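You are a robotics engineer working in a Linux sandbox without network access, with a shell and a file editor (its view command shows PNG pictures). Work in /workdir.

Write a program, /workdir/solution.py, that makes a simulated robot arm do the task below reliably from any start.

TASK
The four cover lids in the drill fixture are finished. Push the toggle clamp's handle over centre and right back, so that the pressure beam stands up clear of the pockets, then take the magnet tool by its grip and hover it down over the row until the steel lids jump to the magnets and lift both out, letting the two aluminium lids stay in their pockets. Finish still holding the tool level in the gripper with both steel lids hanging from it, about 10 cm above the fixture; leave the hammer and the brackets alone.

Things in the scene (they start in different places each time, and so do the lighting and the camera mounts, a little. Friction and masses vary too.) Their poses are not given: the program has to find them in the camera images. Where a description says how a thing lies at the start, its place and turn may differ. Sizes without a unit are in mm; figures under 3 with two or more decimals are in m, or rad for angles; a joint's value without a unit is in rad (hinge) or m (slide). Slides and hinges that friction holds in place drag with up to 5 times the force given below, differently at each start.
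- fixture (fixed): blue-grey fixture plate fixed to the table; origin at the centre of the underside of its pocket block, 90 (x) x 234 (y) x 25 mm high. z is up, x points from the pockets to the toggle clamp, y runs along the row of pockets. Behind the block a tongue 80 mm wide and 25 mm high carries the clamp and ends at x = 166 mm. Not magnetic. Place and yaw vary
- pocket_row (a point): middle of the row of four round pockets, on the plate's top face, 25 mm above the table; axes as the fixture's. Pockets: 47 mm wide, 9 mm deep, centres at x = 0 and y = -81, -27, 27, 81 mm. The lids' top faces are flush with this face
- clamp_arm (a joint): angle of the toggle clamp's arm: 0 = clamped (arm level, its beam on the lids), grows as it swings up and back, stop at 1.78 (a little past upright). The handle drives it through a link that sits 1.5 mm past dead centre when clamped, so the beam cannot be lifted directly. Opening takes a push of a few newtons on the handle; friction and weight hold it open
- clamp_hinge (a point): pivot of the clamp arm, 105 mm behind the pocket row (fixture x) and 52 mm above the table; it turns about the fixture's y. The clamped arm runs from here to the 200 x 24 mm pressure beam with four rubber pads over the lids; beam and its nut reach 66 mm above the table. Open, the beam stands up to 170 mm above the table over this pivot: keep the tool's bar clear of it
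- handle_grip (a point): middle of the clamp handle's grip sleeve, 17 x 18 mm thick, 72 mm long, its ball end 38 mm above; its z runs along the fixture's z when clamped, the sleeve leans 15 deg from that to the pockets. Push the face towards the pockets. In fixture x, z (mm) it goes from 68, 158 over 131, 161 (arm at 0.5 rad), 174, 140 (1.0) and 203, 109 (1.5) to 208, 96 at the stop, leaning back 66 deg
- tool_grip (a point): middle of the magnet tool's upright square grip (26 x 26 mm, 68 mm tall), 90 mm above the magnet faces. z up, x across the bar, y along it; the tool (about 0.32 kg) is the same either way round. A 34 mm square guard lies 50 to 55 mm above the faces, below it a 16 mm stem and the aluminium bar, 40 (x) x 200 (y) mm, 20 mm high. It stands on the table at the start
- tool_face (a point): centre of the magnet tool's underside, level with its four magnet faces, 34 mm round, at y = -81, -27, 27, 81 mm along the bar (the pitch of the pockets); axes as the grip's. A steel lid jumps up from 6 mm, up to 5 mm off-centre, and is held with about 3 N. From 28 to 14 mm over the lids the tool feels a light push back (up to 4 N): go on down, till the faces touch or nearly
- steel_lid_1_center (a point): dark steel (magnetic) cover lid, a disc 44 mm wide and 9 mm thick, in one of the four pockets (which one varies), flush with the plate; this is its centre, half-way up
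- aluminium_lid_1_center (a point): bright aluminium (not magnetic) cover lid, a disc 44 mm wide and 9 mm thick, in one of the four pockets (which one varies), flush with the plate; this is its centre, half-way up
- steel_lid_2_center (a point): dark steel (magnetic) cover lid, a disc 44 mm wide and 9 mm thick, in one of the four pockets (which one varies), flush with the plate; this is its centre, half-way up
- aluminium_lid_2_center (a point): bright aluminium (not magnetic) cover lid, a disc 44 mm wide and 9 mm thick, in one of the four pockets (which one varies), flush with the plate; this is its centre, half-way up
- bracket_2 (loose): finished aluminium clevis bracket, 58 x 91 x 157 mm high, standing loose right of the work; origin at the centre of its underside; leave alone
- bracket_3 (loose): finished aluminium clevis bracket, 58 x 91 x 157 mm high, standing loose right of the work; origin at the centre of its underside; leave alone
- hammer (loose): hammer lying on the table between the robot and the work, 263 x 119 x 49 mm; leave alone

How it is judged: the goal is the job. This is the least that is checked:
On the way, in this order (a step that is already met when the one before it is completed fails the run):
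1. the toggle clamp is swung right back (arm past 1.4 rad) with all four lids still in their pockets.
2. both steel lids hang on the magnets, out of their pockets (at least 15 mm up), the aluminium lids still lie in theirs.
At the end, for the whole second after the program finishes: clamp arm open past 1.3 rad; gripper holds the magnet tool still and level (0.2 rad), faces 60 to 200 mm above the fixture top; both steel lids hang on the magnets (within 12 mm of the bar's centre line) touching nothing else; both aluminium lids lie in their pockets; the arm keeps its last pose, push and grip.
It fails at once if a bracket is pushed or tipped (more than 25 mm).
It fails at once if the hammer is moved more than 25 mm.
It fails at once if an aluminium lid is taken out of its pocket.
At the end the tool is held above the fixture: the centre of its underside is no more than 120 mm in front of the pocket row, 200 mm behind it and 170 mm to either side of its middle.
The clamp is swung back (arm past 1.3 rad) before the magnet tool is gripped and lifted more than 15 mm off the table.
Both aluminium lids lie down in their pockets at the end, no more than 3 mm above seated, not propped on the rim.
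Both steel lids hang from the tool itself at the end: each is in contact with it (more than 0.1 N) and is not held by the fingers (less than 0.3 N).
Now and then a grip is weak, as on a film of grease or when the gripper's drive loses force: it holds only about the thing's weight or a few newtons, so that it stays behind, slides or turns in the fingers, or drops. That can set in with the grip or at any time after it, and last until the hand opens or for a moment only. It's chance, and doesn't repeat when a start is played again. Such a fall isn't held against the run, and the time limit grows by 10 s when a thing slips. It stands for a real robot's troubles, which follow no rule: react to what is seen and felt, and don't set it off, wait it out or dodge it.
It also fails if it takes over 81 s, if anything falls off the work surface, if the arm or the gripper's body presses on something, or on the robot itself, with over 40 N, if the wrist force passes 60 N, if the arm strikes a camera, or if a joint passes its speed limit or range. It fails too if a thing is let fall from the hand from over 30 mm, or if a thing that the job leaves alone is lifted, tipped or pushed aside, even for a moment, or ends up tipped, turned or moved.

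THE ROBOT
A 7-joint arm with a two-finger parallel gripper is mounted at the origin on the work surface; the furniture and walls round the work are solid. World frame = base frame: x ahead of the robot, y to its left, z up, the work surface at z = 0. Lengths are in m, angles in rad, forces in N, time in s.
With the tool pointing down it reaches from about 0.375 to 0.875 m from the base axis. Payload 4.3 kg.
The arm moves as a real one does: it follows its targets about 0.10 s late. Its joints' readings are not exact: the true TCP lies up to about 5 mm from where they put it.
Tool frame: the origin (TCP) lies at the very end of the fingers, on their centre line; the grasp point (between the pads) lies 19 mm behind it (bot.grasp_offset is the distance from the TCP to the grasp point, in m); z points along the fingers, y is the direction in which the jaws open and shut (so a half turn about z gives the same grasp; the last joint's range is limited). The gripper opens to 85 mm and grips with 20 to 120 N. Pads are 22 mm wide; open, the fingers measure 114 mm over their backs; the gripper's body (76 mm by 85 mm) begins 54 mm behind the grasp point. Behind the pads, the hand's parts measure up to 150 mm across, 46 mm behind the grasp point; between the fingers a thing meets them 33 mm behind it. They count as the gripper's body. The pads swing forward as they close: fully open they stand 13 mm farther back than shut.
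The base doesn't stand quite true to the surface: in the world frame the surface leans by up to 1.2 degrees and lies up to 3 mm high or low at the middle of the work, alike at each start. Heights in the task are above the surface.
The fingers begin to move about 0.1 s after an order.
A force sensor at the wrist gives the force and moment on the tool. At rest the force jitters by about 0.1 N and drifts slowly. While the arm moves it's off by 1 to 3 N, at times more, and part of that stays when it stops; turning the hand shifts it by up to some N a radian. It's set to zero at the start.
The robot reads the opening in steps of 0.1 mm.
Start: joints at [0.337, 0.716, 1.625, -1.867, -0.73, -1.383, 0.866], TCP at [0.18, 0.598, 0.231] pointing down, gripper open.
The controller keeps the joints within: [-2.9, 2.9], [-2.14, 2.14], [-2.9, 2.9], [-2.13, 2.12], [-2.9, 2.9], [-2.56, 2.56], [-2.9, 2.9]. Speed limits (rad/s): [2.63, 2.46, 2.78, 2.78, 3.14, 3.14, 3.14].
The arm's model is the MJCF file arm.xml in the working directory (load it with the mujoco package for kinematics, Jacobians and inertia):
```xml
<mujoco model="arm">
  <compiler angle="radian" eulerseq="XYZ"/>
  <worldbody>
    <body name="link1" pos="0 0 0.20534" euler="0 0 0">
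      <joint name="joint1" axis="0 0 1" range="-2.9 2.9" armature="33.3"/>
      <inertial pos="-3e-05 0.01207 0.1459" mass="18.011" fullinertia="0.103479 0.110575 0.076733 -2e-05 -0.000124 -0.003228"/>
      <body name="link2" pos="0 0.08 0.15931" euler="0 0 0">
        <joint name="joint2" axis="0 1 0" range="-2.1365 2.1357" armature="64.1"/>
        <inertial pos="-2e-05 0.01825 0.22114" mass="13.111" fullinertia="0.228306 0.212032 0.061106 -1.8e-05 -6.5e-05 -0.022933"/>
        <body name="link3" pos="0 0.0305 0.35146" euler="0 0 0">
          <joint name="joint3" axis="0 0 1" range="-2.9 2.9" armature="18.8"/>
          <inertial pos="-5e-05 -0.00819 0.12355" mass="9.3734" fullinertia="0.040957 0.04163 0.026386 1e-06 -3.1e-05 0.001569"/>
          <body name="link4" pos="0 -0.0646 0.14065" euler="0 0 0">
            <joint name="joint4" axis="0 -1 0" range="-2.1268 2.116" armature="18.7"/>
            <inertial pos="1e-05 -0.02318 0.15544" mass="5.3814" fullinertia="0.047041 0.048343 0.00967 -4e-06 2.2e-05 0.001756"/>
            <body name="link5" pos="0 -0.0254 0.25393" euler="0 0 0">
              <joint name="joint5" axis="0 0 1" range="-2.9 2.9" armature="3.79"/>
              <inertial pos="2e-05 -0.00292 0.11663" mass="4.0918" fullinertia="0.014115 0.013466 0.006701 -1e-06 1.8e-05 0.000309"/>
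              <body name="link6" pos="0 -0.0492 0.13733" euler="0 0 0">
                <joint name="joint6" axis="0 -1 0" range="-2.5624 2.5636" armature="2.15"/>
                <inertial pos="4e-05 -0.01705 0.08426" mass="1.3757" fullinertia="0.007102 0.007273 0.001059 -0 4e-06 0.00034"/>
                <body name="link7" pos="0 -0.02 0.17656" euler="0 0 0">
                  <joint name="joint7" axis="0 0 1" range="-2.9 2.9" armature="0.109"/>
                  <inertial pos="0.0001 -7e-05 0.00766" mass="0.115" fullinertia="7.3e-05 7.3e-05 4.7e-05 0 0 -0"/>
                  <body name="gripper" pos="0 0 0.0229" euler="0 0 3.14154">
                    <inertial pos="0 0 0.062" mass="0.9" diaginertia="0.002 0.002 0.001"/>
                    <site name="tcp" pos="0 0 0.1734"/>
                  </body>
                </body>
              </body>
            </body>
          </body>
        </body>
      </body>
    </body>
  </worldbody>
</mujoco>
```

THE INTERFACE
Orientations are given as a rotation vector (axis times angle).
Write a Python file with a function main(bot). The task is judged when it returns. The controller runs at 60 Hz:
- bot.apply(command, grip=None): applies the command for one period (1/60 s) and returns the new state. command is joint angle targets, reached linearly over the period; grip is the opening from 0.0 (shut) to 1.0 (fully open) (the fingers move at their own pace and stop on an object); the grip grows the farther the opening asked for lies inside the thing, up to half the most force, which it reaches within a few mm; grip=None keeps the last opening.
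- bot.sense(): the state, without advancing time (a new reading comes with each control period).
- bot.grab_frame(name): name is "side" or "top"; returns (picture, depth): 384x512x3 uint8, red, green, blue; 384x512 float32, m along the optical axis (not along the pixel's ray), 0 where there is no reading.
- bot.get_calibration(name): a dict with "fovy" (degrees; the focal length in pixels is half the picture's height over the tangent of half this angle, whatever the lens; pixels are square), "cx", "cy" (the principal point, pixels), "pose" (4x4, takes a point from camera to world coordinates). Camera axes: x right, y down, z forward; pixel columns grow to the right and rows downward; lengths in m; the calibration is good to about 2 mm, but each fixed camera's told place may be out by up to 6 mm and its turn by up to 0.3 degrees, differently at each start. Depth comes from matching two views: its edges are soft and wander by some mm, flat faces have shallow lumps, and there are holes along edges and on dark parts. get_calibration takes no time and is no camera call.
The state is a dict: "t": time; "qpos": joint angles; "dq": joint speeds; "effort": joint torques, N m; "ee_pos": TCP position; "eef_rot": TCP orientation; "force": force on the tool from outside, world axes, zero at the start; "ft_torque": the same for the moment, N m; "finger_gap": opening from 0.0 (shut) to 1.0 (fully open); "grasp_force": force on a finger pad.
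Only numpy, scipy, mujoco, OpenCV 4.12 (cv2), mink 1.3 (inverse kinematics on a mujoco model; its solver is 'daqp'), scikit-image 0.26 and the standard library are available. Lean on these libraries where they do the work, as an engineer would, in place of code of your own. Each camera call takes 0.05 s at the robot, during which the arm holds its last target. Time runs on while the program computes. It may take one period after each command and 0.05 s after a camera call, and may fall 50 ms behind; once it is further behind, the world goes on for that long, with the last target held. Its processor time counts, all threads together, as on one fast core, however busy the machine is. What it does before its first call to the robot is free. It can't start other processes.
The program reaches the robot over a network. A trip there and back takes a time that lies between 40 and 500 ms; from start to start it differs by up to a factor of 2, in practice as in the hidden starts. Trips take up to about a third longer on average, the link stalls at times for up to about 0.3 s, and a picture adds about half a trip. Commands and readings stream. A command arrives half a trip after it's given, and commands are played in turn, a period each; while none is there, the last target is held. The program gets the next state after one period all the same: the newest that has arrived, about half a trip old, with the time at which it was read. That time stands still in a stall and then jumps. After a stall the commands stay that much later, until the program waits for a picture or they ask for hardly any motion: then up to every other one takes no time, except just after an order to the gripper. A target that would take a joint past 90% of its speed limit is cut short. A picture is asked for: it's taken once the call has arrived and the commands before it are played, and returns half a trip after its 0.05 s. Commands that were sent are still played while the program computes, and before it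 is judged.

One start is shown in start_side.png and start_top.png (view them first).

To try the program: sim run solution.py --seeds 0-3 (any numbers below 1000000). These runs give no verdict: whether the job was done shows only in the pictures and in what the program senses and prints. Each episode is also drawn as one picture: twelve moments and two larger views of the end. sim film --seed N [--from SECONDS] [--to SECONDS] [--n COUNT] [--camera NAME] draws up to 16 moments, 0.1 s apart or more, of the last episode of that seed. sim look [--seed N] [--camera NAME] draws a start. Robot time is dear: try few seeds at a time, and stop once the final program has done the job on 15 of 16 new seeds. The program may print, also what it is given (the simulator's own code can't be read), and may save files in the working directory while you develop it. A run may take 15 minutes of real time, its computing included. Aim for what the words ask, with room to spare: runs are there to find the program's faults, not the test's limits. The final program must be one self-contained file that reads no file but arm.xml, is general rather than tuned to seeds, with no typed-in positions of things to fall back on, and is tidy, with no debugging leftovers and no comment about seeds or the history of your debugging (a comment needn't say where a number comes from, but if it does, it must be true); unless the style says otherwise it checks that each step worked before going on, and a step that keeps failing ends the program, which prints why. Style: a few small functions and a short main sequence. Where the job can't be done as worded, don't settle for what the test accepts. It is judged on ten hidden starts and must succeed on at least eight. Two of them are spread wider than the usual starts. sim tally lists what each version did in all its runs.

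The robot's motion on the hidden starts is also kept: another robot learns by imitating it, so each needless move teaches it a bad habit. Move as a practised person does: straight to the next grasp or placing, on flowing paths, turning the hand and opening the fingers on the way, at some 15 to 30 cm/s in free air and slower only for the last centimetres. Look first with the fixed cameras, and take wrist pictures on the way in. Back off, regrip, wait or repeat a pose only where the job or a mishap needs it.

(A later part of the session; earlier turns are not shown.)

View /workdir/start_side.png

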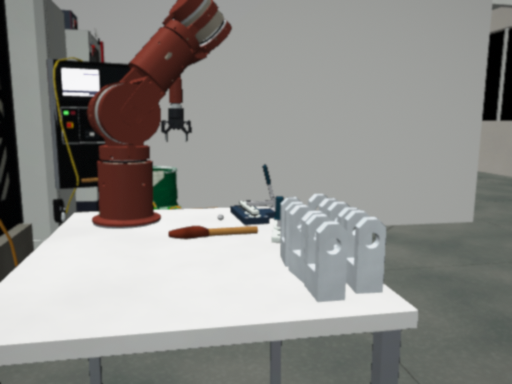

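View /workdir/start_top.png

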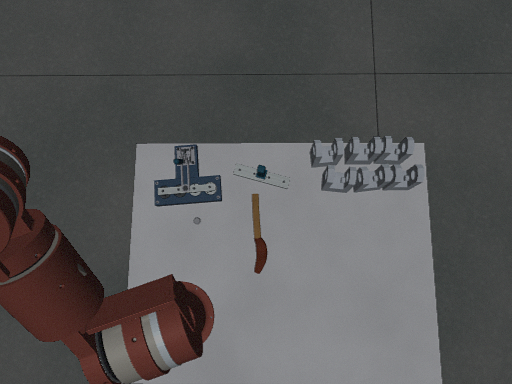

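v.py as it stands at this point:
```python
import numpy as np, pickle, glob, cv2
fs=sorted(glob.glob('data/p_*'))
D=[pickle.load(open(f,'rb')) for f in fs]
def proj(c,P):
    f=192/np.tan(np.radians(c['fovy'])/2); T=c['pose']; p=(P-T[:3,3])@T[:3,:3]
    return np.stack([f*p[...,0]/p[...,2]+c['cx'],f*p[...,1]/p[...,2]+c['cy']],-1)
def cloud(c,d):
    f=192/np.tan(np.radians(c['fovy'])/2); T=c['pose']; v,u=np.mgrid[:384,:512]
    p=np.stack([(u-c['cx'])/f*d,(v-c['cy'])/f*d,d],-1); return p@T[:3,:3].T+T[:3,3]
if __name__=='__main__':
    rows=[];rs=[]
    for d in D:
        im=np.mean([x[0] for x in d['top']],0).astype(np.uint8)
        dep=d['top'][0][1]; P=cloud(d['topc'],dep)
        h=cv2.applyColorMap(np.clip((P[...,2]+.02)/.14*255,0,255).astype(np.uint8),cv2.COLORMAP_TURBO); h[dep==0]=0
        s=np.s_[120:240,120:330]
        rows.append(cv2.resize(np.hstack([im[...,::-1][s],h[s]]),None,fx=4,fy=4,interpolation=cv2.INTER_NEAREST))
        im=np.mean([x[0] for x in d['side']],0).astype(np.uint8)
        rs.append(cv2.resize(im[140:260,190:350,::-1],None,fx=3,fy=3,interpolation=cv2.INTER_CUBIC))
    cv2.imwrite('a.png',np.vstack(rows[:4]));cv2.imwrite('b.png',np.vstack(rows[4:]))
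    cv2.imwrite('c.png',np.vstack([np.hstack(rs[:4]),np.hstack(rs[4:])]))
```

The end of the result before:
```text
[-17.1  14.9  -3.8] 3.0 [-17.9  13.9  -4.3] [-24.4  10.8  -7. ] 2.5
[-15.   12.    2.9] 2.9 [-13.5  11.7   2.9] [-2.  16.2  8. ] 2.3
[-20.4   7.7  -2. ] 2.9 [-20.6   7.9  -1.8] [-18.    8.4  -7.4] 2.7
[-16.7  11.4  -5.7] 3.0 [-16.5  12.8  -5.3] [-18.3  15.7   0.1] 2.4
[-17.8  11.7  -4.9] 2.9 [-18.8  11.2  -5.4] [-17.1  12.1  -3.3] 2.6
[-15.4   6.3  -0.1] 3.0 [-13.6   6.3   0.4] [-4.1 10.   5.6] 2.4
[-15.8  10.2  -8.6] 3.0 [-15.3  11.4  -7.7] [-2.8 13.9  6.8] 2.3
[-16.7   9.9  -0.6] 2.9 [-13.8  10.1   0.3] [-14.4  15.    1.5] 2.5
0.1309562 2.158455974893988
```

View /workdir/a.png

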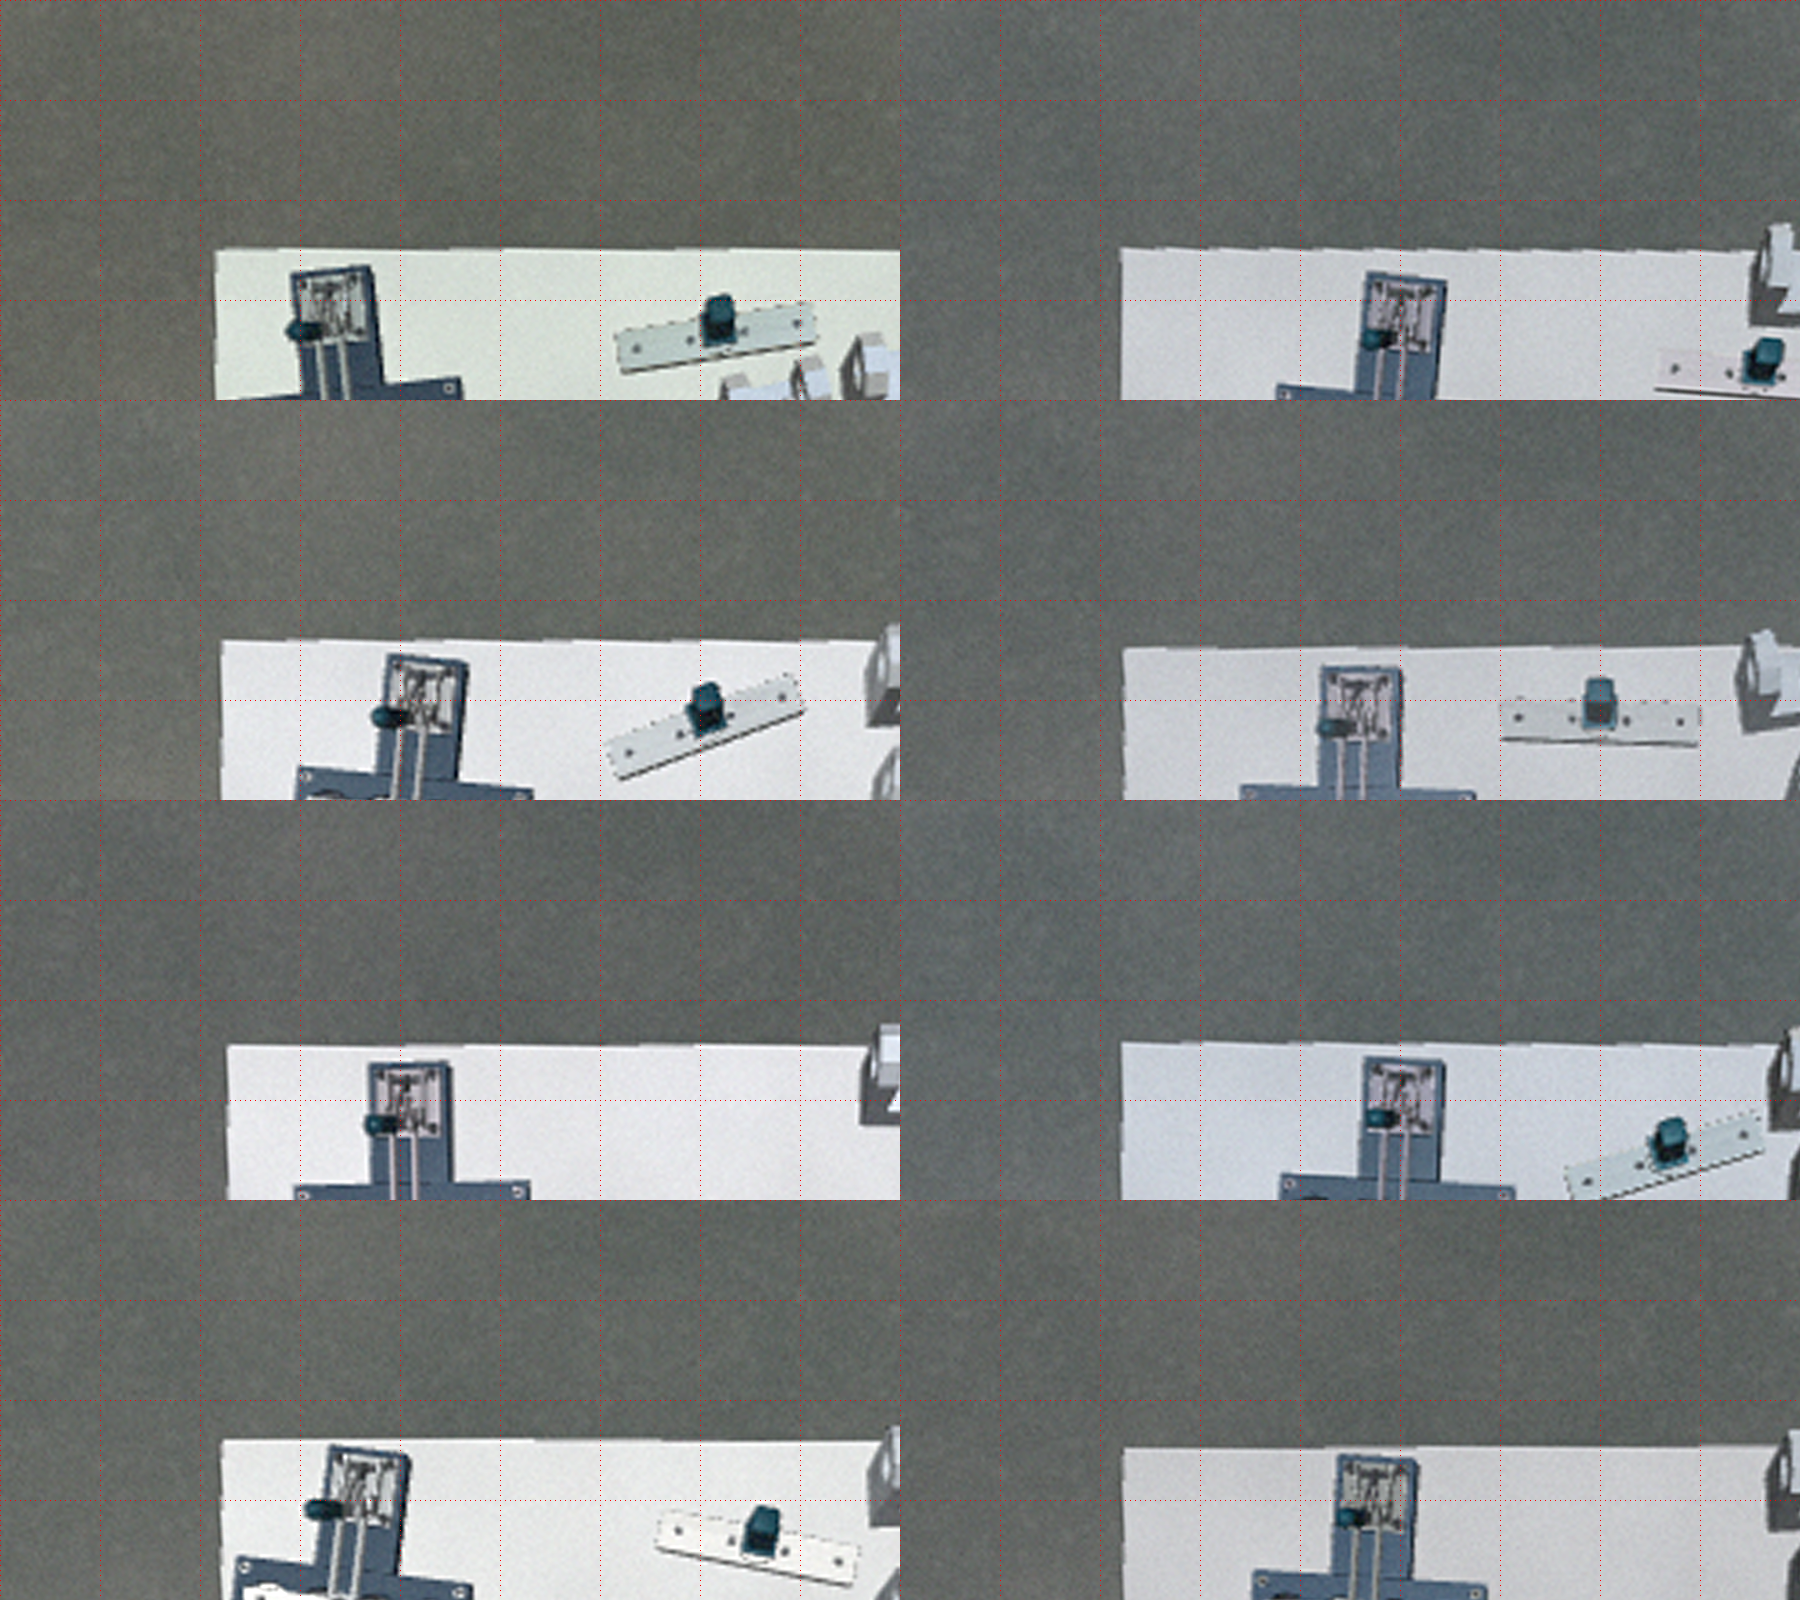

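```bash
cd /workdir; cat > k.py <<'E'
import numpy as np, mujoco
from scipy.optimize import least_squares
from scipy.spatial.transform import Rotation as R
m=mujoco.MjModel.from_xml_path('arm.xml'); d=mujoco.MjData(m)
def fk(q):
    d.qpos[:]=q; mujoco.mj_kinematics(m,d); return d.site_xpos[0].copy(), d.site_xmat[0].reshape(3,3).copy()
q0=np.array([0.337, 0.716, 1.625, -1.867, -0.73, -1.383, 0.866]); print(fk(q0), d.xpos)
Rt=np.diag([1.,-1,-1])
for P in ([.42,.03,.10],[.39,0,.10],[.37,0,.1],[.45,.03,.17],[.42,-.28,.08]):
  print(P)
  for q3 in (-1.6,-1.2,-.8,-.4,0,.4,.8,1.2,1.6):
    def f(x):
        p,r=fk(np.insert(x,2,q3)); return np.r_[p-P,R.from_matrix(r@Rt.T).as_rotvec()]
    s=least_squares(f,[-q3*.6,.5,-2,-q3*.4,-1,0]); q=np.insert(s.x,2,q3); fk(q)
    c=np.array([.18,-.28,1.41]); pts=np.vstack([np.linspace(d.xpos[i],d.xpos[i+1],8) for i in range(2,6)])
    t=np.array([P[0],P[1]-.08,.05]); u=(c-t)/np.linalg.norm(c-t)
    print('  ',q.round(2),round(s.cost,6),np.linalg.norm(np.cross(pts-t,u),axis=1).min().round(3), d.xpos[4].round(2))
E
python k.py
```

```text
(array([0.17986282, 0.59859283, 0.2311974 ]), array([[ 2.87865640e-01,  9.57670677e-01, -4.98841506e-04],
       [ 9.57670799e-01, -2.87865533e-01,  2.74410916e-04],
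       [ 1.19196011e-04, -5.56719418e-04, -9.99999838e-01]])) [[ 0.          0.          0.        ]
 [ 0.          0.          0.20534   ]
 [-0.02645259  0.07550007  0.36465   ]
 [ 0.1811749   0.18056334  0.62980451]
 [ 0.31307126  0.23048365  0.69357674]
 [ 0.19520281  0.44761411  0.62964712]
 [ 0.16325356  0.58763144  0.60406273]
 [ 0.17996074  0.59853896  0.42749736]
 [ 0.17994932  0.59854525  0.40459737]]
[0.42, 0.03, 0.1]
   [ 0.72  1.55 -1.6  -1.79  1.55 -1.6  -1.08] 0.0 0.181 [0.3  0.41 0.44]
   [ 0.77  1.17 -1.2  -1.8   1.23 -1.14 -0.88] 0.0 0.182 [0.25 0.36 0.61]
   [ 0.68  0.83 -0.8  -1.87  0.83 -0.81 -0.56] 0.0 0.184 [0.22 0.26 0.73]
   [ 0.48  0.6  -0.4  -1.99  0.39 -0.62 -0.18] 0.0 0.184 [0.2  0.16 0.79]
   [ 0.19  0.45  0.   -2.14  0.   -0.55  0.19] 0.0 0.181 [0.2  0.09 0.81]
   [-0.14  0.37  0.4  -2.29 -0.28 -0.53  0.49] 0.0 0.177 [0.21 0.02 0.81]
   [-0.45  0.34  0.8  -2.41 -0.48 -0.55  0.74] 0.0 0.162 [ 0.22 -0.03  0.81]
   [-0.74  0.36  1.2  -2.5  -0.62 -0.6   0.97] 0.0 0.105 [ 0.23 -0.09  0.8 ]
   [-0.99  0.47  1.6  -2.56 -0.74 -0.74  1.21] 0.0 0.04 [ 0.25 -0.17  0.77]
[0.39, 0, 0.1]
   [ 0.66  1.55 -1.6  -1.87  1.54 -1.59 -1.21] 0.0 0.168 [0.32 0.39 0.44]
   [ 0.73  1.14 -1.2  -1.88  1.24 -1.11 -1.  ] 0.0 0.17 [0.26 0.35 0.62]
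   [ 0.64  0.8  -0.8  -1.95  0.83 -0.77 -0.66] 0.0 0.173 [0.22 0.24 0.74]
   [ 0.42  0.56 -0.4  -2.07  0.39 -0.58 -0.25] 0.0 0.173 [0.2  0.14 0.8 ]
   [ 0.13  0.41  0.   -2.22  0.   -0.5   0.13] 0.0 0.171 [0.19 0.07 0.82]
   [-0.2   0.33  0.4  -2.36 -0.27 -0.49  0.42] 0.0 0.167 [0.19 0.01 0.82]
   [-0.52  0.29  0.8  -2.48 -0.45 -0.5   0.66] 0.0 0.164 [ 0.19 -0.04  0.82]
   [-0.81  0.3   1.2  -2.57 -0.57 -0.53  0.88] 0.0 0.128 [ 0.2  -0.09  0.82]
   [-1.06  0.37  1.6  -2.64 -0.67 -0.62  1.11] 0.0 0.07 [ 0.21 -0.15  0.8 ]
[0.37, 0, 0.1]
   [ 0.67  1.55 -1.6  -1.92  1.54 -1.59 -1.25] 0.0 0.165 [0.31 0.39 0.44]
   [ 0.74  1.13 -1.2  -1.93  1.24 -1.1  -1.02] 0.0 0.167 [0.25 0.35 0.63]
   [ 0.65  0.77 -0.8  -2.    0.84 -0.74 -0.67] 0.0 0.17 [0.21 0.24 0.75]
   [ 0.43  0.53 -0.4  -2.12  0.39 -0.55 -0.25] 0.0 0.171 [0.19 0.14 0.8 ]
   [ 0.13  0.39  0.   -2.27  0.   -0.48  0.13] 0.0 0.169 [0.18 0.07 0.82]
   [-0.2   0.31  0.4  -2.41 -0.27 -0.46  0.43] 0.0 0.166 [0.18 0.02 0.83]
   [-0.51  0.26  0.8  -2.53 -0.43 -0.46  0.66] 0.0 0.162 [ 0.18 -0.03  0.83]
   [-0.8   0.26  1.2  -2.62 -0.54 -0.48  0.87] 0.0 0.141 [ 0.19 -0.07  0.83]
   [-1.06  0.31  1.6  -2.69 -0.62 -0.55  1.09] 0.0 0.089 [ 0.2  -0.13  0.81]
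[0.45, 0.03, 0.17]
   [ 0.71  1.4  -1.6  -1.67  1.4  -1.58 -0.96] 0.0 0.203 [0.29 0.39 0.51]
   [ 0.77  1.04 -1.2  -1.69  1.04 -1.19 -0.71] 0.0 0.204 [0.22 0.34 0.67]
   [ 0.68  0.72 -0.8  -1.76  0.63 -0.93 -0.39] 0.0 0.204 [0.18 0.23 0.76]
   [ 0.47  0.5  -0.4  -1.88  0.26 -0.81 -0.07] 0.0 0.203 [0.17 0.14 0.81]
   [ 0.17  0.37  0.   -2.01  0.   -0.77  0.17] 0.0 0.2 [0.17 0.08 0.82]
   [-0.15  0.28  0.4  -2.13 -0.16 -0.76  0.35] 0.0 0.197 [0.17 0.03 0.83]
   [-0.47  0.24  0.8  -2.23 -0.25 -0.76  0.5 ] 0.0 0.189 [ 0.17 -0.01  0.83]
   [-0.77  0.23  1.2  -2.32 -0.31 -0.76  0.65] 0.0 0.162 [ 0.18 -0.06  0.83]
   [-1.04  0.28  1.6  -2.38 -0.39 -0.81  0.84] 0.0 0.117 [ 0.2  -0.11  0.82]
[0.42, -0.28, 0.08]
   [-0.01  1.6  -1.6  -1.58  1.6  -1.6  -1.59] 0.0 0.106 [0.49 0.11 0.42]
   [ 0.03  1.27 -1.2  -1.59  1.26 -1.21 -1.44] 0.0 0.108 [0.45 0.1  0.57]
   [-0.05  0.97 -0.8  -1.66  0.86 -0.9  -1.19] 0.0 0.109 [0.38 0.05 0.68]
   [-0.23  0.74 -0.4  -1.78  0.42 -0.71 -0.86] 0.0 0.11 [ 0.32 -0.02  0.74]
   [-0.49  0.6   0.   -1.93 -0.   -0.62 -0.49] 0.0 0.109 [ 0.27 -0.09  0.77]
   [-0.8   0.52  0.4  -2.08 -0.35 -0.6  -0.16] 0.0 0.106 [ 0.22 -0.15  0.78]
   [-1.11  0.51  0.8  -2.21 -0.61 -0.65  0.13] 0.0 0.097 [ 0.18 -0.22  0.77]
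   [-1.39  0.58  1.2  -2.31 -0.81 -0.78  0.39] 0.0 0.077 [ 0.14 -0.3   0.74]
   [-1.6   0.81  1.6  -2.36 -0.97 -1.07  0.61] 0.0 0.054 [ 0.1  -0.4   0.66]
```

```bash
cd /workdir; cat > solution.py <<'E'
"""Open the toggle clamp, then lift the steel lids out of the fixture with the magnet tool.

Places are (x, y, z, yaw) in the table frame: the world frame laid onto the leaning work surface.
"""
import cv2
import mink
import mujoco
import numpy as np
from scipy import ndimage
from scipy.interpolate import CubicSpline
from scipy.spatial import cKDTree
from scipy.spatial.transform import Rotation

cv2.setNumThreads(1)

DT = 1 / 60
FAST, PUSH, SLOW, CREEP = 0.28, 0.14, 0.08, 0.02  # m/s
ELBOW = -0.7  # joint 3: the elbow leans left, which reaches close in and clears the top camera's view
OPENING = 0.085

PLATE_TOP = 0.025
POCKETS_Y = np.array([-0.081, -0.027, 0.027, 0.081])
PLATE_OUTLINE = np.array([(-45, -117), (45, -117), (45, -40), (166, -40),
                          (166, 40), (45, 40), (45, 117), (-45, 117)]) / 1000
HANDLE_XZ = np.array([(68, 158), (131, 161), (174, 140), (203, 109), (208, 96)]) / 1000
HANDLE_LEAN = np.radians([-15, 15.5, 38.5, 59, 66])
BAR_TOP = 0.020
GRASP_HEIGHT = 0.094  # grasp point above the magnet faces
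HOVER = 0.030  # magnet faces above the plate before the last look


class Failure(Exception):
    """A step that did not work."""


def place(frame, points):
    """Points given in an upright frame (or in each of several), in the table frame."""
    x, y, z, yaw = np.moveaxis(np.asarray(frame, float)[..., None], -2, 0)
    px, py, pz = np.atleast_2d(points).T
    c, s = np.cos(yaw), np.sin(yaw)
    return np.stack([x + c * px - s * py, y + s * px + c * py, z + pz], -1)


def shifted(frame, x=0.0, y=0.0, z=0.0):
    """The frame moved along its own axes."""
    return np.append(place(frame, (x, y, z))[0], frame[3])


def grid(*axes):
    return np.stack(np.meshgrid(*axes, indexing="ij"), -1).reshape(-1, len(axes))


# ---------------------------------------------------------------- seeing

class View:
    """One picture from the top camera, in the table frame."""

    def __init__(self, bot, table=None):
        picture, depth = bot.grab_frame("top")
        cal = bot.get_calibration("top")
        self.focal = depth.shape[0] / 2 / np.tan(np.radians(cal["fovy"]) / 2)
        self.centre = np.array([cal["cx"], cal["cy"]])
        v, u = np.indices(depth.shape)
        rays = np.dstack([(u - cal["cx"]) / self.focal, (v - cal["cy"]) / self.focal, np.ones(u.shape)])
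        pose = np.array(cal["pose"])
        if table is None:
            table = fit_table((rays * depth[..., None])[depth > 0][::5] @ pose[:3, :3].T + pose[:3, 3])
        self.table = table
        pose = np.linalg.inv(table) @ pose
        self.axes, self.eye = pose[:3, :3], pose[:3, 3]
        self.rays = rays @ self.axes.T
        self.cloud = self.eye + self.rays * depth[..., None]
        self.valid = depth > 0
        self.height = np.where(self.valid, self.cloud[..., 2], 0).astype(np.float32)
        bare = self.valid & (np.abs(self.height) < 0.006)
        self.colour = (picture / np.median(picture[bare][::7], axis=0)).astype(np.float32)  # table = 1
        self.grey = self.colour.mean(2)

    def sample(self, image, points):
        """The image's values where the points appear."""
        p = (points - self.eye) @ self.axes
        uv = (self.focal * p[..., :2] / p[..., 2:] + self.centre).astype(np.float32)
        flat = uv.reshape(-1, *uv.shape[-2:])
        return cv2.remap(image, flat, None, cv2.INTER_LINEAR).reshape(uv.shape[:-1] + image.shape[2:])

    def blobs(self, mask, z):
        """The middles of a mask's patches if they lie at height z, largest first."""
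        _, _, stats, middles = cv2.connectedComponentsWithStats(mask.astype(np.uint8))
        order = [i for i in np.argsort(-stats[:, cv2.CC_STAT_AREA]) if i and stats[i, cv2.CC_STAT_AREA] >= 20]
        rays = [self.rays[round(v), round(u)] for u, v in middles[order]]
        return [self.eye + ray * (z - self.eye[2]) / ray[2] for ray in rays]


def fit_table(points):
    """The table frame (4x4), from the plane through the points near z = 0."""
    points = points[np.abs(points[:, 2]) < 0.03]
    rows = np.c_[points[:, :2], np.ones(len(points))]
    flat = np.ones(len(points), bool)
    for tolerance in (0.012, 0.008, 0.006, 0.006):
        plane = np.linalg.lstsq(rows[flat], points[flat, 2], rcond=None)[0]
        flat = np.abs(rows @ plane - points[:, 2]) < tolerance
    table = np.eye(4)
    table[:3, :3] = Rotation.from_rotvec([plane[1], -plane[0], 0]).as_matrix()
    table[2, 3] = plane[2]
    return table


def search(score, guess, reach, turn, steps=(7, 7)):
    """The best-scoring frame near the guess, and its score, by ever finer grids."""
    for _ in range(5):
        across, around = np.linspace(-reach, reach, steps[0]), np.linspace(-turn, turn, steps[1])
        frames = guess + grid(across, across, [0], around)
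        scores = score(frames)
        guess = frames[np.argmax(scores)]
        reach, turn = 2 * reach / (steps[0] - 1), 2 * turn / max(steps[1] - 1, 1)
        steps = (5, min(steps[1], 5))
    return guess, scores.max()


def edge_marks(view, frame, outline, bottom, top, margin):
    """Points just inside and just outside a slab's silhouette (outline anticlockwise)."""
    inside, outside = [], []
    for a, b in zip(outline, np.roll(outline, -1, 0)):
        length = np.linalg.norm(b - a)
        normal = np.array([b[1] - a[1], a[0] - b[0], 0]) / length
        middle, ahead = place(frame, [(*(a + b) / 2, 0), (*(a + b) / 2, 0) + normal])
        z = bottom if (ahead - middle) @ (view.eye - middle) > 0 else top
        points = np.linspace((*a, z), (*b, z), int(length / 0.008))[1:-1]
        inside.append(points - margin * normal)
        outside.append(points + margin * normal)
    return np.vstack(inside), np.vstack(outside)


def contrast(view, image, frames, bright, dark):
    return (view.sample(image, place(frames, bright)).mean(-1)
            - view.sample(image, place(frames, dark)).mean(-1))


def find_fixture(view):
    """The fixture's frame, from the outline of its dark blue plate."""
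    red, _, blue = np.moveaxis(cv2.blur(view.colour, (3, 3)), 2, 0)
    plate = (blue > 1.25 * red) & (view.grey < 0.75) & (np.abs(view.height - PLATE_TOP) < 0.02)
    plate = cv2.morphologyEx(plate.astype(np.float32), cv2.MORPH_CLOSE, np.ones((9, 9)))
    middles = view.blobs(plate, PLATE_TOP)
    if not middles:
        raise Failure("the fixture is not in view")
    centroid = np.array([0.030, 0, 0])
    frame = np.array([*middles[0][:2], 0, 0])
    inside, outside = edge_marks(view, frame, PLATE_OUTLINE - centroid[:2], PLATE_TOP, PLATE_TOP, 0.008)
    soft = cv2.GaussianBlur(plate, (0, 0), 2)
    frame, _ = search(lambda f: contrast(view, soft, f, inside, outside), frame, 0.016, np.pi, (5, 49))
    frame = shifted(frame, *-centroid)
    inside, outside = edge_marks(view, frame, PLATE_OUTLINE, 0, PLATE_TOP, 0.002)
    soft = cv2.GaussianBlur(view.grey, (0, 0), 0.7)
    frame, score = search(lambda f: contrast(view, soft, f, outside, inside), frame, 0.009, 0.06)
    print("fixture", frame, score)
    if score < 0.15:
        raise Failure("the fixture's outline does not fit")
    return frame


def screw_spots(view):
    """How much darker each pixel is than all around it: the screws over the magnets stand out."""
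    spots = cv2.morphologyEx(view.grey, cv2.MORPH_BLACKHAT, np.ones((5, 5)))
    return cv2.GaussianBlur(spots, (0, 0), 0.8)


def find_tool(view, fixture):
    """The frame of the standing tool's underside, from its teal grip, its bar and the screws on that."""
    red, green, _ = np.moveaxis(cv2.blur(view.colour, (3, 3)), 2, 0)
    teal = (green > 1.3 * red) & (view.grey < 0.7) & ((view.height > 0.045) | ~view.valid)
    spots, raised = screw_spots(view), np.clip(view.height / BAR_TOP, 0, 1)
    screws = grid([0], POCKETS_Y, [BAR_TOP + 0.001])
    along = [-0.09, -0.075, -0.06, -0.045, 0.045, 0.06, 0.075, 0.09]
    bar, beside = grid([-0.008, 0.008], along, [BAR_TOP]), grid([-0.035, 0.035], along, [0])
    found = []
    for middle in view.blobs(teal, 0.09)[:4]:
        frame = np.array([*middle[:2], 0, fixture[3]])
        frame, shape = search(lambda f: contrast(view, raised, f, bar, beside), frame, 1e-4, np.pi / 2, (2, 37))
        frame, score = search(lambda f: np.sqrt(view.sample(spots, place(f, screws))).mean(-1), frame, 0.012, 0.15, (9, 11))
        print("tool", frame, shape, score)
        found.append((shape * score, frame))
    return max(found, key=lambda f: f[0])[1]


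# ---------------------------------------------------------------- moving

class Arm:
    """Streams smooth paths of the downward-pointing hand."""

    def __init__(self, bot, table):
        self.bot, self.table = bot, table
        model = mujoco.MjModel.from_xml_path("arm.xml")
        self.state = bot.sense()
        self.joints = mink.Configuration(model, np.array(self.state["qpos"]))
        self.hand = mink.FrameTask("tcp", "site", position_cost=1.0, orientation_cost=0.5)
        self.posture = mink.PostureTask(model, cost=[0, 0, 0.01, 0, 0, 0, 0])
        self.limits = [mink.ConfigurationLimit(model, gain=0.3, min_distance_from_limits=0.03)]
        self.goal = np.append(self.measured(), self.state["qpos"][2])
        self.grip = 1.0

    def measured(self):
        position = self.table[:3, :3].T @ (self.state["ee_pos"] - self.table[:3, 3])
        axes = self.table[:3, :3].T @ Rotation.from_rotvec(self.state["eef_rot"]).as_matrix()
        return np.append(position, np.arctan2(axes[1, 0], axes[0, 0]))

    def step(self, goal):
        """One period towards (x, y, z, yaw, joint 3)."""
        pose = np.eye(4)
        pose[:3, :3] = Rotation.from_euler("xz", [np.pi, goal[3]]).as_matrix()
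        pose[:3, 3] = goal[:3]
        self.hand.set_target(mink.SE3.from_matrix(self.table @ pose))
        self.posture.set_target(np.full(7, goal[4]))
        speed = mink.solve_ik(self.joints, [self.hand, self.posture], DT, "daqp", damping=1e-6, limits=self.limits)
        self.joints.integrate_inplace(speed / max(1, np.abs(speed).max() / 2.0), DT)
        self.goal = goal
        self.state = self.bot.apply(self.joints.q.copy(), self.grip)

    def wait(self, seconds):
        for _ in range(round(seconds / DT)):
            self.step(self.goal)

    def move(self, legs, stop=None):
        """Follows legs (places, speed[, grip]) with rounded corners; True if stop() ended it early."""
        points, times, grips = [self.goal], [0.0], []
        for places, speed, *grip in legs:
            grips += [(times[-1], g) for g in grip]
            for target in np.atleast_2d(places):
                change = target - points[-1][:4]
                times.append(times[-1] + max(np.linalg.norm(change[:3]) / speed, abs(change[3]) / 1.2, 1e-4))
                points.append(np.append(target, ELBOW))
        points = np.array(points)
        points[:, 4] = np.interp(times, [0, min(times[-1], 2.5)], [self.goal[4], ELBOW])
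        window = np.hanning(25)
        clock = np.arange(-len(window) // 2, times[-1] / DT + len(window) // 2 + 1) * DT
        path = np.column_stack([np.interp(clock, times, column) for column in points.T])
        for time, goal in zip(clock, ndimage.convolve1d(path, window / window.sum(), axis=0, mode="nearest")):
            while grips and grips[0][0] <= time:
                self.grip = grips.pop(0)[1]
            self.step(goal)
            if stop and stop():
                return True
        return False


def curve(*controls):
    """Places along the Bezier curve with these control places."""
    return BPoly(np.array(controls)[:, None], [0, 1])(np.linspace(0, 1, 25)[1:])

from scipy.interpolate import BPoly

# ---------------------------------------------------------------- the job

def pusher(fixture, lean):
    """Where the TCP is when the fingertips' edge lies on the upper part of the handle's sleeve."""
    x, z = CubicSpline(HANDLE_LEAN, HANDLE_XZ, bc_type="natural")(lean)
    s, c = np.sin(lean), np.cos(lean)
    return shifted(fixture, x + 0.013 * s - 0.009 * c - 0.011, 0, z + 0.013 * c + 0.009 * s)


def main(bot):
    view = View(bot)
    fixture = find_fixture(view)
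    tool = find_tool(view, fixture)
    arm = Arm(bot, view.table)
    start = arm.goal[:4]
    front = shifted(pusher(fixture, HANDLE_LEAN[0]), x=-0.025)
    arc = [pusher(fixture, a) for a in np.radians(np.linspace(-10, 55, 14))]
    arm.move([(curve(start, shifted(front, -0.02, 0.15, 0.03), shifted(front, -0.05), front), FAST, 0.1), (arc, PUSH)])
    arm.wait(0.5)
    f0 = arm.state["force"].copy()
    hit = arm.move([([pusher(fixture, a) for a in np.radians([60, 66, 72])], 0.01)], lambda: np.linalg.norm(arm.state["force"] - f0) > 12)
    print("hit", hit, arm.state["t"])
    View(bot, view.table)
    here = arm.goal[:4]
    grasp = shifted(tool, z=GRASP_HEIGHT - bot.grasp_offset)
    above = shifted(grasp, z=0.07)
    path = curve(here, shifted(here, z=0.12), shifted(above, z=0.12), above)
    arm.move([(path[:6], FAST), (path[6:], FAST, 0.8), (grasp, PUSH)])
    View(bot, view.table)
    arm.grip = 0
    arm.wait(1.2)
    View(bot, view.table)
    hover = shifted(fixture, z=grasp[2] + PLATE_TOP + HOVER)
    up = shifted(grasp, z=0.06)
    arm.move([(up, PUSH), (shifted(hover, y=-0.2, z=0.01), FAST), (hover, FAST)])
    arm.wait(0.2)
    View(bot, view.table)
    arm.wait(0.3)
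    f0 = arm.state["force"].copy()
    hit = arm.move([(shifted(hover, z=-HOVER + 0.008), 0.05), (shifted(hover, z=-HOVER - 0.006), 0.01)], lambda: arm.state["force"][2] - f0[2] > 9)
    print("hit", hit, arm.state["t"])
    View(bot, view.table)
    arm.move([(shifted(hover), SLOW), (shifted(hover, z=0.1 - HOVER), PUSH)])
    arm.wait(0.5)
    View(bot, view.table)
    bot.grab_frame("side")
E
cat > off.py <<'E'
import pickle, numpy as np
class Fake:
    def __init__(s,cal,fr): s.cal,s.fr=cal,fr
    def grab_frame(s,n): return s.fr
    def get_calibration(s,n): return s.cal
E
cat > t1.py <<'E'
from v import *; from off import *; import solution as S, time
np.set_printoptions(precision=4,suppress=True)
for d in D:
  for k in (0,1):
    t=time.process_time(); v=S.View(Fake(d['topc'],d['top'][k])); t1=time.process_time(); f=S.find_fixture(v); t2=time.process_time(); o=S.find_tool(v,f); print(t1-t,t2-t1,time.process_time()-t2)
E
OMP_NUM_THREADS=1 python t1.py
```

```text
fixture [0.4158 0.0538 0.     0.1082] 0.3504336
tool [ 0.5144 -0.3157  0.      0.1484] 0.76289093 0.5079768
tool [0.4945 0.0744 0.     1.0129] 0.27995563 0.4909889
0.03655517599999991 0.029288049000000038 0.007586987000000045
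fixture [0.4158 0.0534 0.     0.1094] 0.3503815
tool [ 0.5146 -0.3158  0.      0.1512] 0.81746036 0.5036324
tool [0.4952 0.0749 0.     1.0083] 0.28717542 0.49348968
0.027660529000000045 0.02222415099999997 0.006791568000000026
fixture [ 0.4273 -0.0097  0.     -0.1001] 0.32065696
tool [ 0.5256 -0.3055  0.      0.3483] 0.7144492 0.5234152
tool [ 0.5058 -0.019   0.      1.0517] 0.33791912 0.53986186
0.016341633999999994 0.01986806200000002 0.006393026999999996
fixture [ 0.4275 -0.0095  0.     -0.1001] 0.3197826
tool [ 0.5255 -0.3055  0.      0.3499] 0.70361227 0.5243892
tool [ 0.5114 -0.005   0.      0.772 ] 0.3535179 0.49629992
0.017693983999999996 0.01906321199999994 0.006452518000000018
fixture [ 0.4211 -0.0111  0.      0.0132] 0.31817335
tool [ 0.4079 -0.4421  0.      0.0088] 0.8539777 0.53730154
tool [0.5012 0.0036 0.     0.8877] 0.3546644 0.44521534
0.015256114000000043 0.019218402999999995 0.006168456999999905
fixture [ 0.4212 -0.0114  0.      0.0157] 0.3186276
tool [ 0.4079 -0.4422  0.      0.0082] 0.7802031 0.54287374
tool [ 0.5007 -0.012   0.      1.143 ] 0.31728625 0.5128489
0.016688253999999958 0.019684252000000013 0.006679887999999967
fixture [ 0.4351  0.0519  0.     -0.1184] 0.31773463
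tool [ 0.5045 -0.3574  0.     -0.1999] 0.82794094 0.5821786
tool [0.515  0.0412 0.     1.0048] 0.34650767 0.57110155
0.015730164000000046 0.01975876199999993 0.006491656999999984
fixture [ 0.4348  0.0513  0.     -0.1184] 0.3178863
tool [ 0.5045 -0.3574  0.     -0.2011] 0.8390481 0.5816439
tool [0.5149 0.0471 0.     1.0916] 0.31363285 0.56338763
0.01586764399999996 0.021077122000000004 0.00663839799999999
fixture [ 0.4089 -0.0882  0.     -0.1058] 0.29929054
tool [ 0.4753 -0.4552  0.     -0.0751] 0.7661401 0.57564306
tool [ 0.4911 -0.0861  0.      0.7812] 0.31821263 0.37567702
0.015197883999999995 0.019989742000000033 0.006645047999999987
fixture [ 0.4089 -0.088   0.     -0.107 ] 0.29983824
tool [ 0.4752 -0.4555  0.     -0.0755] 0.8479457 0.58081526
tool [ 0.4887 -0.0999  0.      1.044 ] 0.33505428 0.5199268
0.015744964000000028 0.020687412000000016 0.0064694469999999615
fixture [ 0.417  -0.0563  0.     -0.0277] 0.24994111
tool [ 0.5303 -0.2993  0.     -0.0434] 0.7466454 0.52546394
0.01477461400000013 0.019825482999999977 0.004392747999999891
fixture [ 0.4171 -0.0563  0.     -0.0265] 0.24985808
tool [ 0.5303 -0.2993  0.     -0.0435] 0.7442301 0.5225167
0.0143423250000001 0.018671101999999884 0.004499508999999957
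fixture [ 0.4249 -0.0956  0.     -0.0517] 0.27941108
tool [ 0.4925 -0.3644  0.      0.2887] 0.82934827 0.5371007
tool [ 0.5022 -0.1034  0.      1.0739] 0.31280386 0.49459267
0.014649793999999883 0.018252923000000143 0.006348787999999939
fixture [ 0.4249 -0.0959  0.     -0.0517] 0.28056067
tool [ 0.4922 -0.3643  0.      0.2892] 0.7791333 0.5331495
tool [ 0.5021 -0.1035  0.      1.0734] 0.30744958 0.5088239
0.014681893999999973 0.019363952000000184 0.00666630800000001
fixture [ 0.4276 -0.067   0.     -0.0611] 0.29533577
tool [ 0.3937 -0.4188  0.     -0.0547] 0.84094566 0.5432268
tool [ 0.5056 -0.0753  0.      1.0635] 0.27331704 0.49024528
0.016779973000000004 0.020102952999999868 0.0065861170000001135
fixture [ 0.4276 -0.067   0.     -0.0629] 0.29503894
tool [ 0.3937 -0.4187  0.     -0.0512] 0.7973841 0.5419656
tool [ 0.5055 -0.0751  0.      1.0671] 0.23624325 0.47215396
0.015348034000000066 0.020268121999999833 0.0068540480000001125
```

```bash
cd /workdir; cat > wrap.txt <<'E'

_main = main
class _Log:
    def __init__(s, b): s.b=b; s.grasp_offset=b.grasp_offset; s.S=[]; s.F=[]; s.C=[]
    def apply(s, c, grip=None):
        r=s.b.apply(c,grip); s.S.append(r); s.C.append((np.array(c),grip)); return r
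    def sense(s): return s.b.sense()
    def get_calibration(s,n): return s.b.get_calibration(n)
    def grab_frame(s,n):
        r=s.b.grab_frame(n); s.F.append((n,len(s.S),r,s.b.get_calibration(n))); return r
def main(bot):
    import pickle
    np.set_printoptions(precision=4,suppress=True)
    l=_Log(bot); c=bot.get_calibration('top')['pose']
    name='%05d'%(abs(c[0,3]*1e7+c[1,3]*3e7)%100000); print('log',name)
    try: _main(l)
    finally: pickle.dump((l.S,l.C,l.F),open('data/r_%s.pkl'%name,'wb'))
E
cat > dev.sh <<'E'
cat ${2:-solution.py} wrap.txt > dev.py; sim run dev.py --seeds $1
E
sh dev.sh 0-1; ls pics
```

```text
seed 0: stopped at 17.68 s: the force at the wrist passed 60 N (17.68 s, 0.07 s of it while the program computed)
  peaks (forces smoothed over 0.04 s; joint_speed as a share of its limit): {'wrist_N': 63.66, 'joint_speed': 0.36}
  printed:
    log 44585
    fixture [ 0.4351  0.0519  0.     -0.1184] 0.31773463
    tool [ 0.5045 -0.3574  0.     -0.1999] 0.82794094 0.5821786
    tool [0.515  0.0412 0.     1.0048] 0.34650767 0.57110155
    hit True 7.4333
seed 1: ran (21.24 s, 0.08 s of it while the program computed)
  peaks (forces smoothed over 0.04 s; joint_speed as a share of its limit): {'wrist_N': 26.09, 'joint_speed': 0.47}
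  printed:
    log 66879
    fixture [0.4158 0.0538 0.     0.1082] 0.3504336
    tool [ 0.5144 -0.3157  0.      0.1484] 0.76289093 0.5079768
    tool [0.4945 0.0744 0.     1.0129] 0.27995563 0.4909889
    hit True 7.7583
    hit True 17.275
seed 0 drawn, picture: /workdir/pics/film_10_0.png
seed 1 drawn, picture: /workdir/pics/film_10_1.png
2 run
film_10_0.png
film_10_1.png
```

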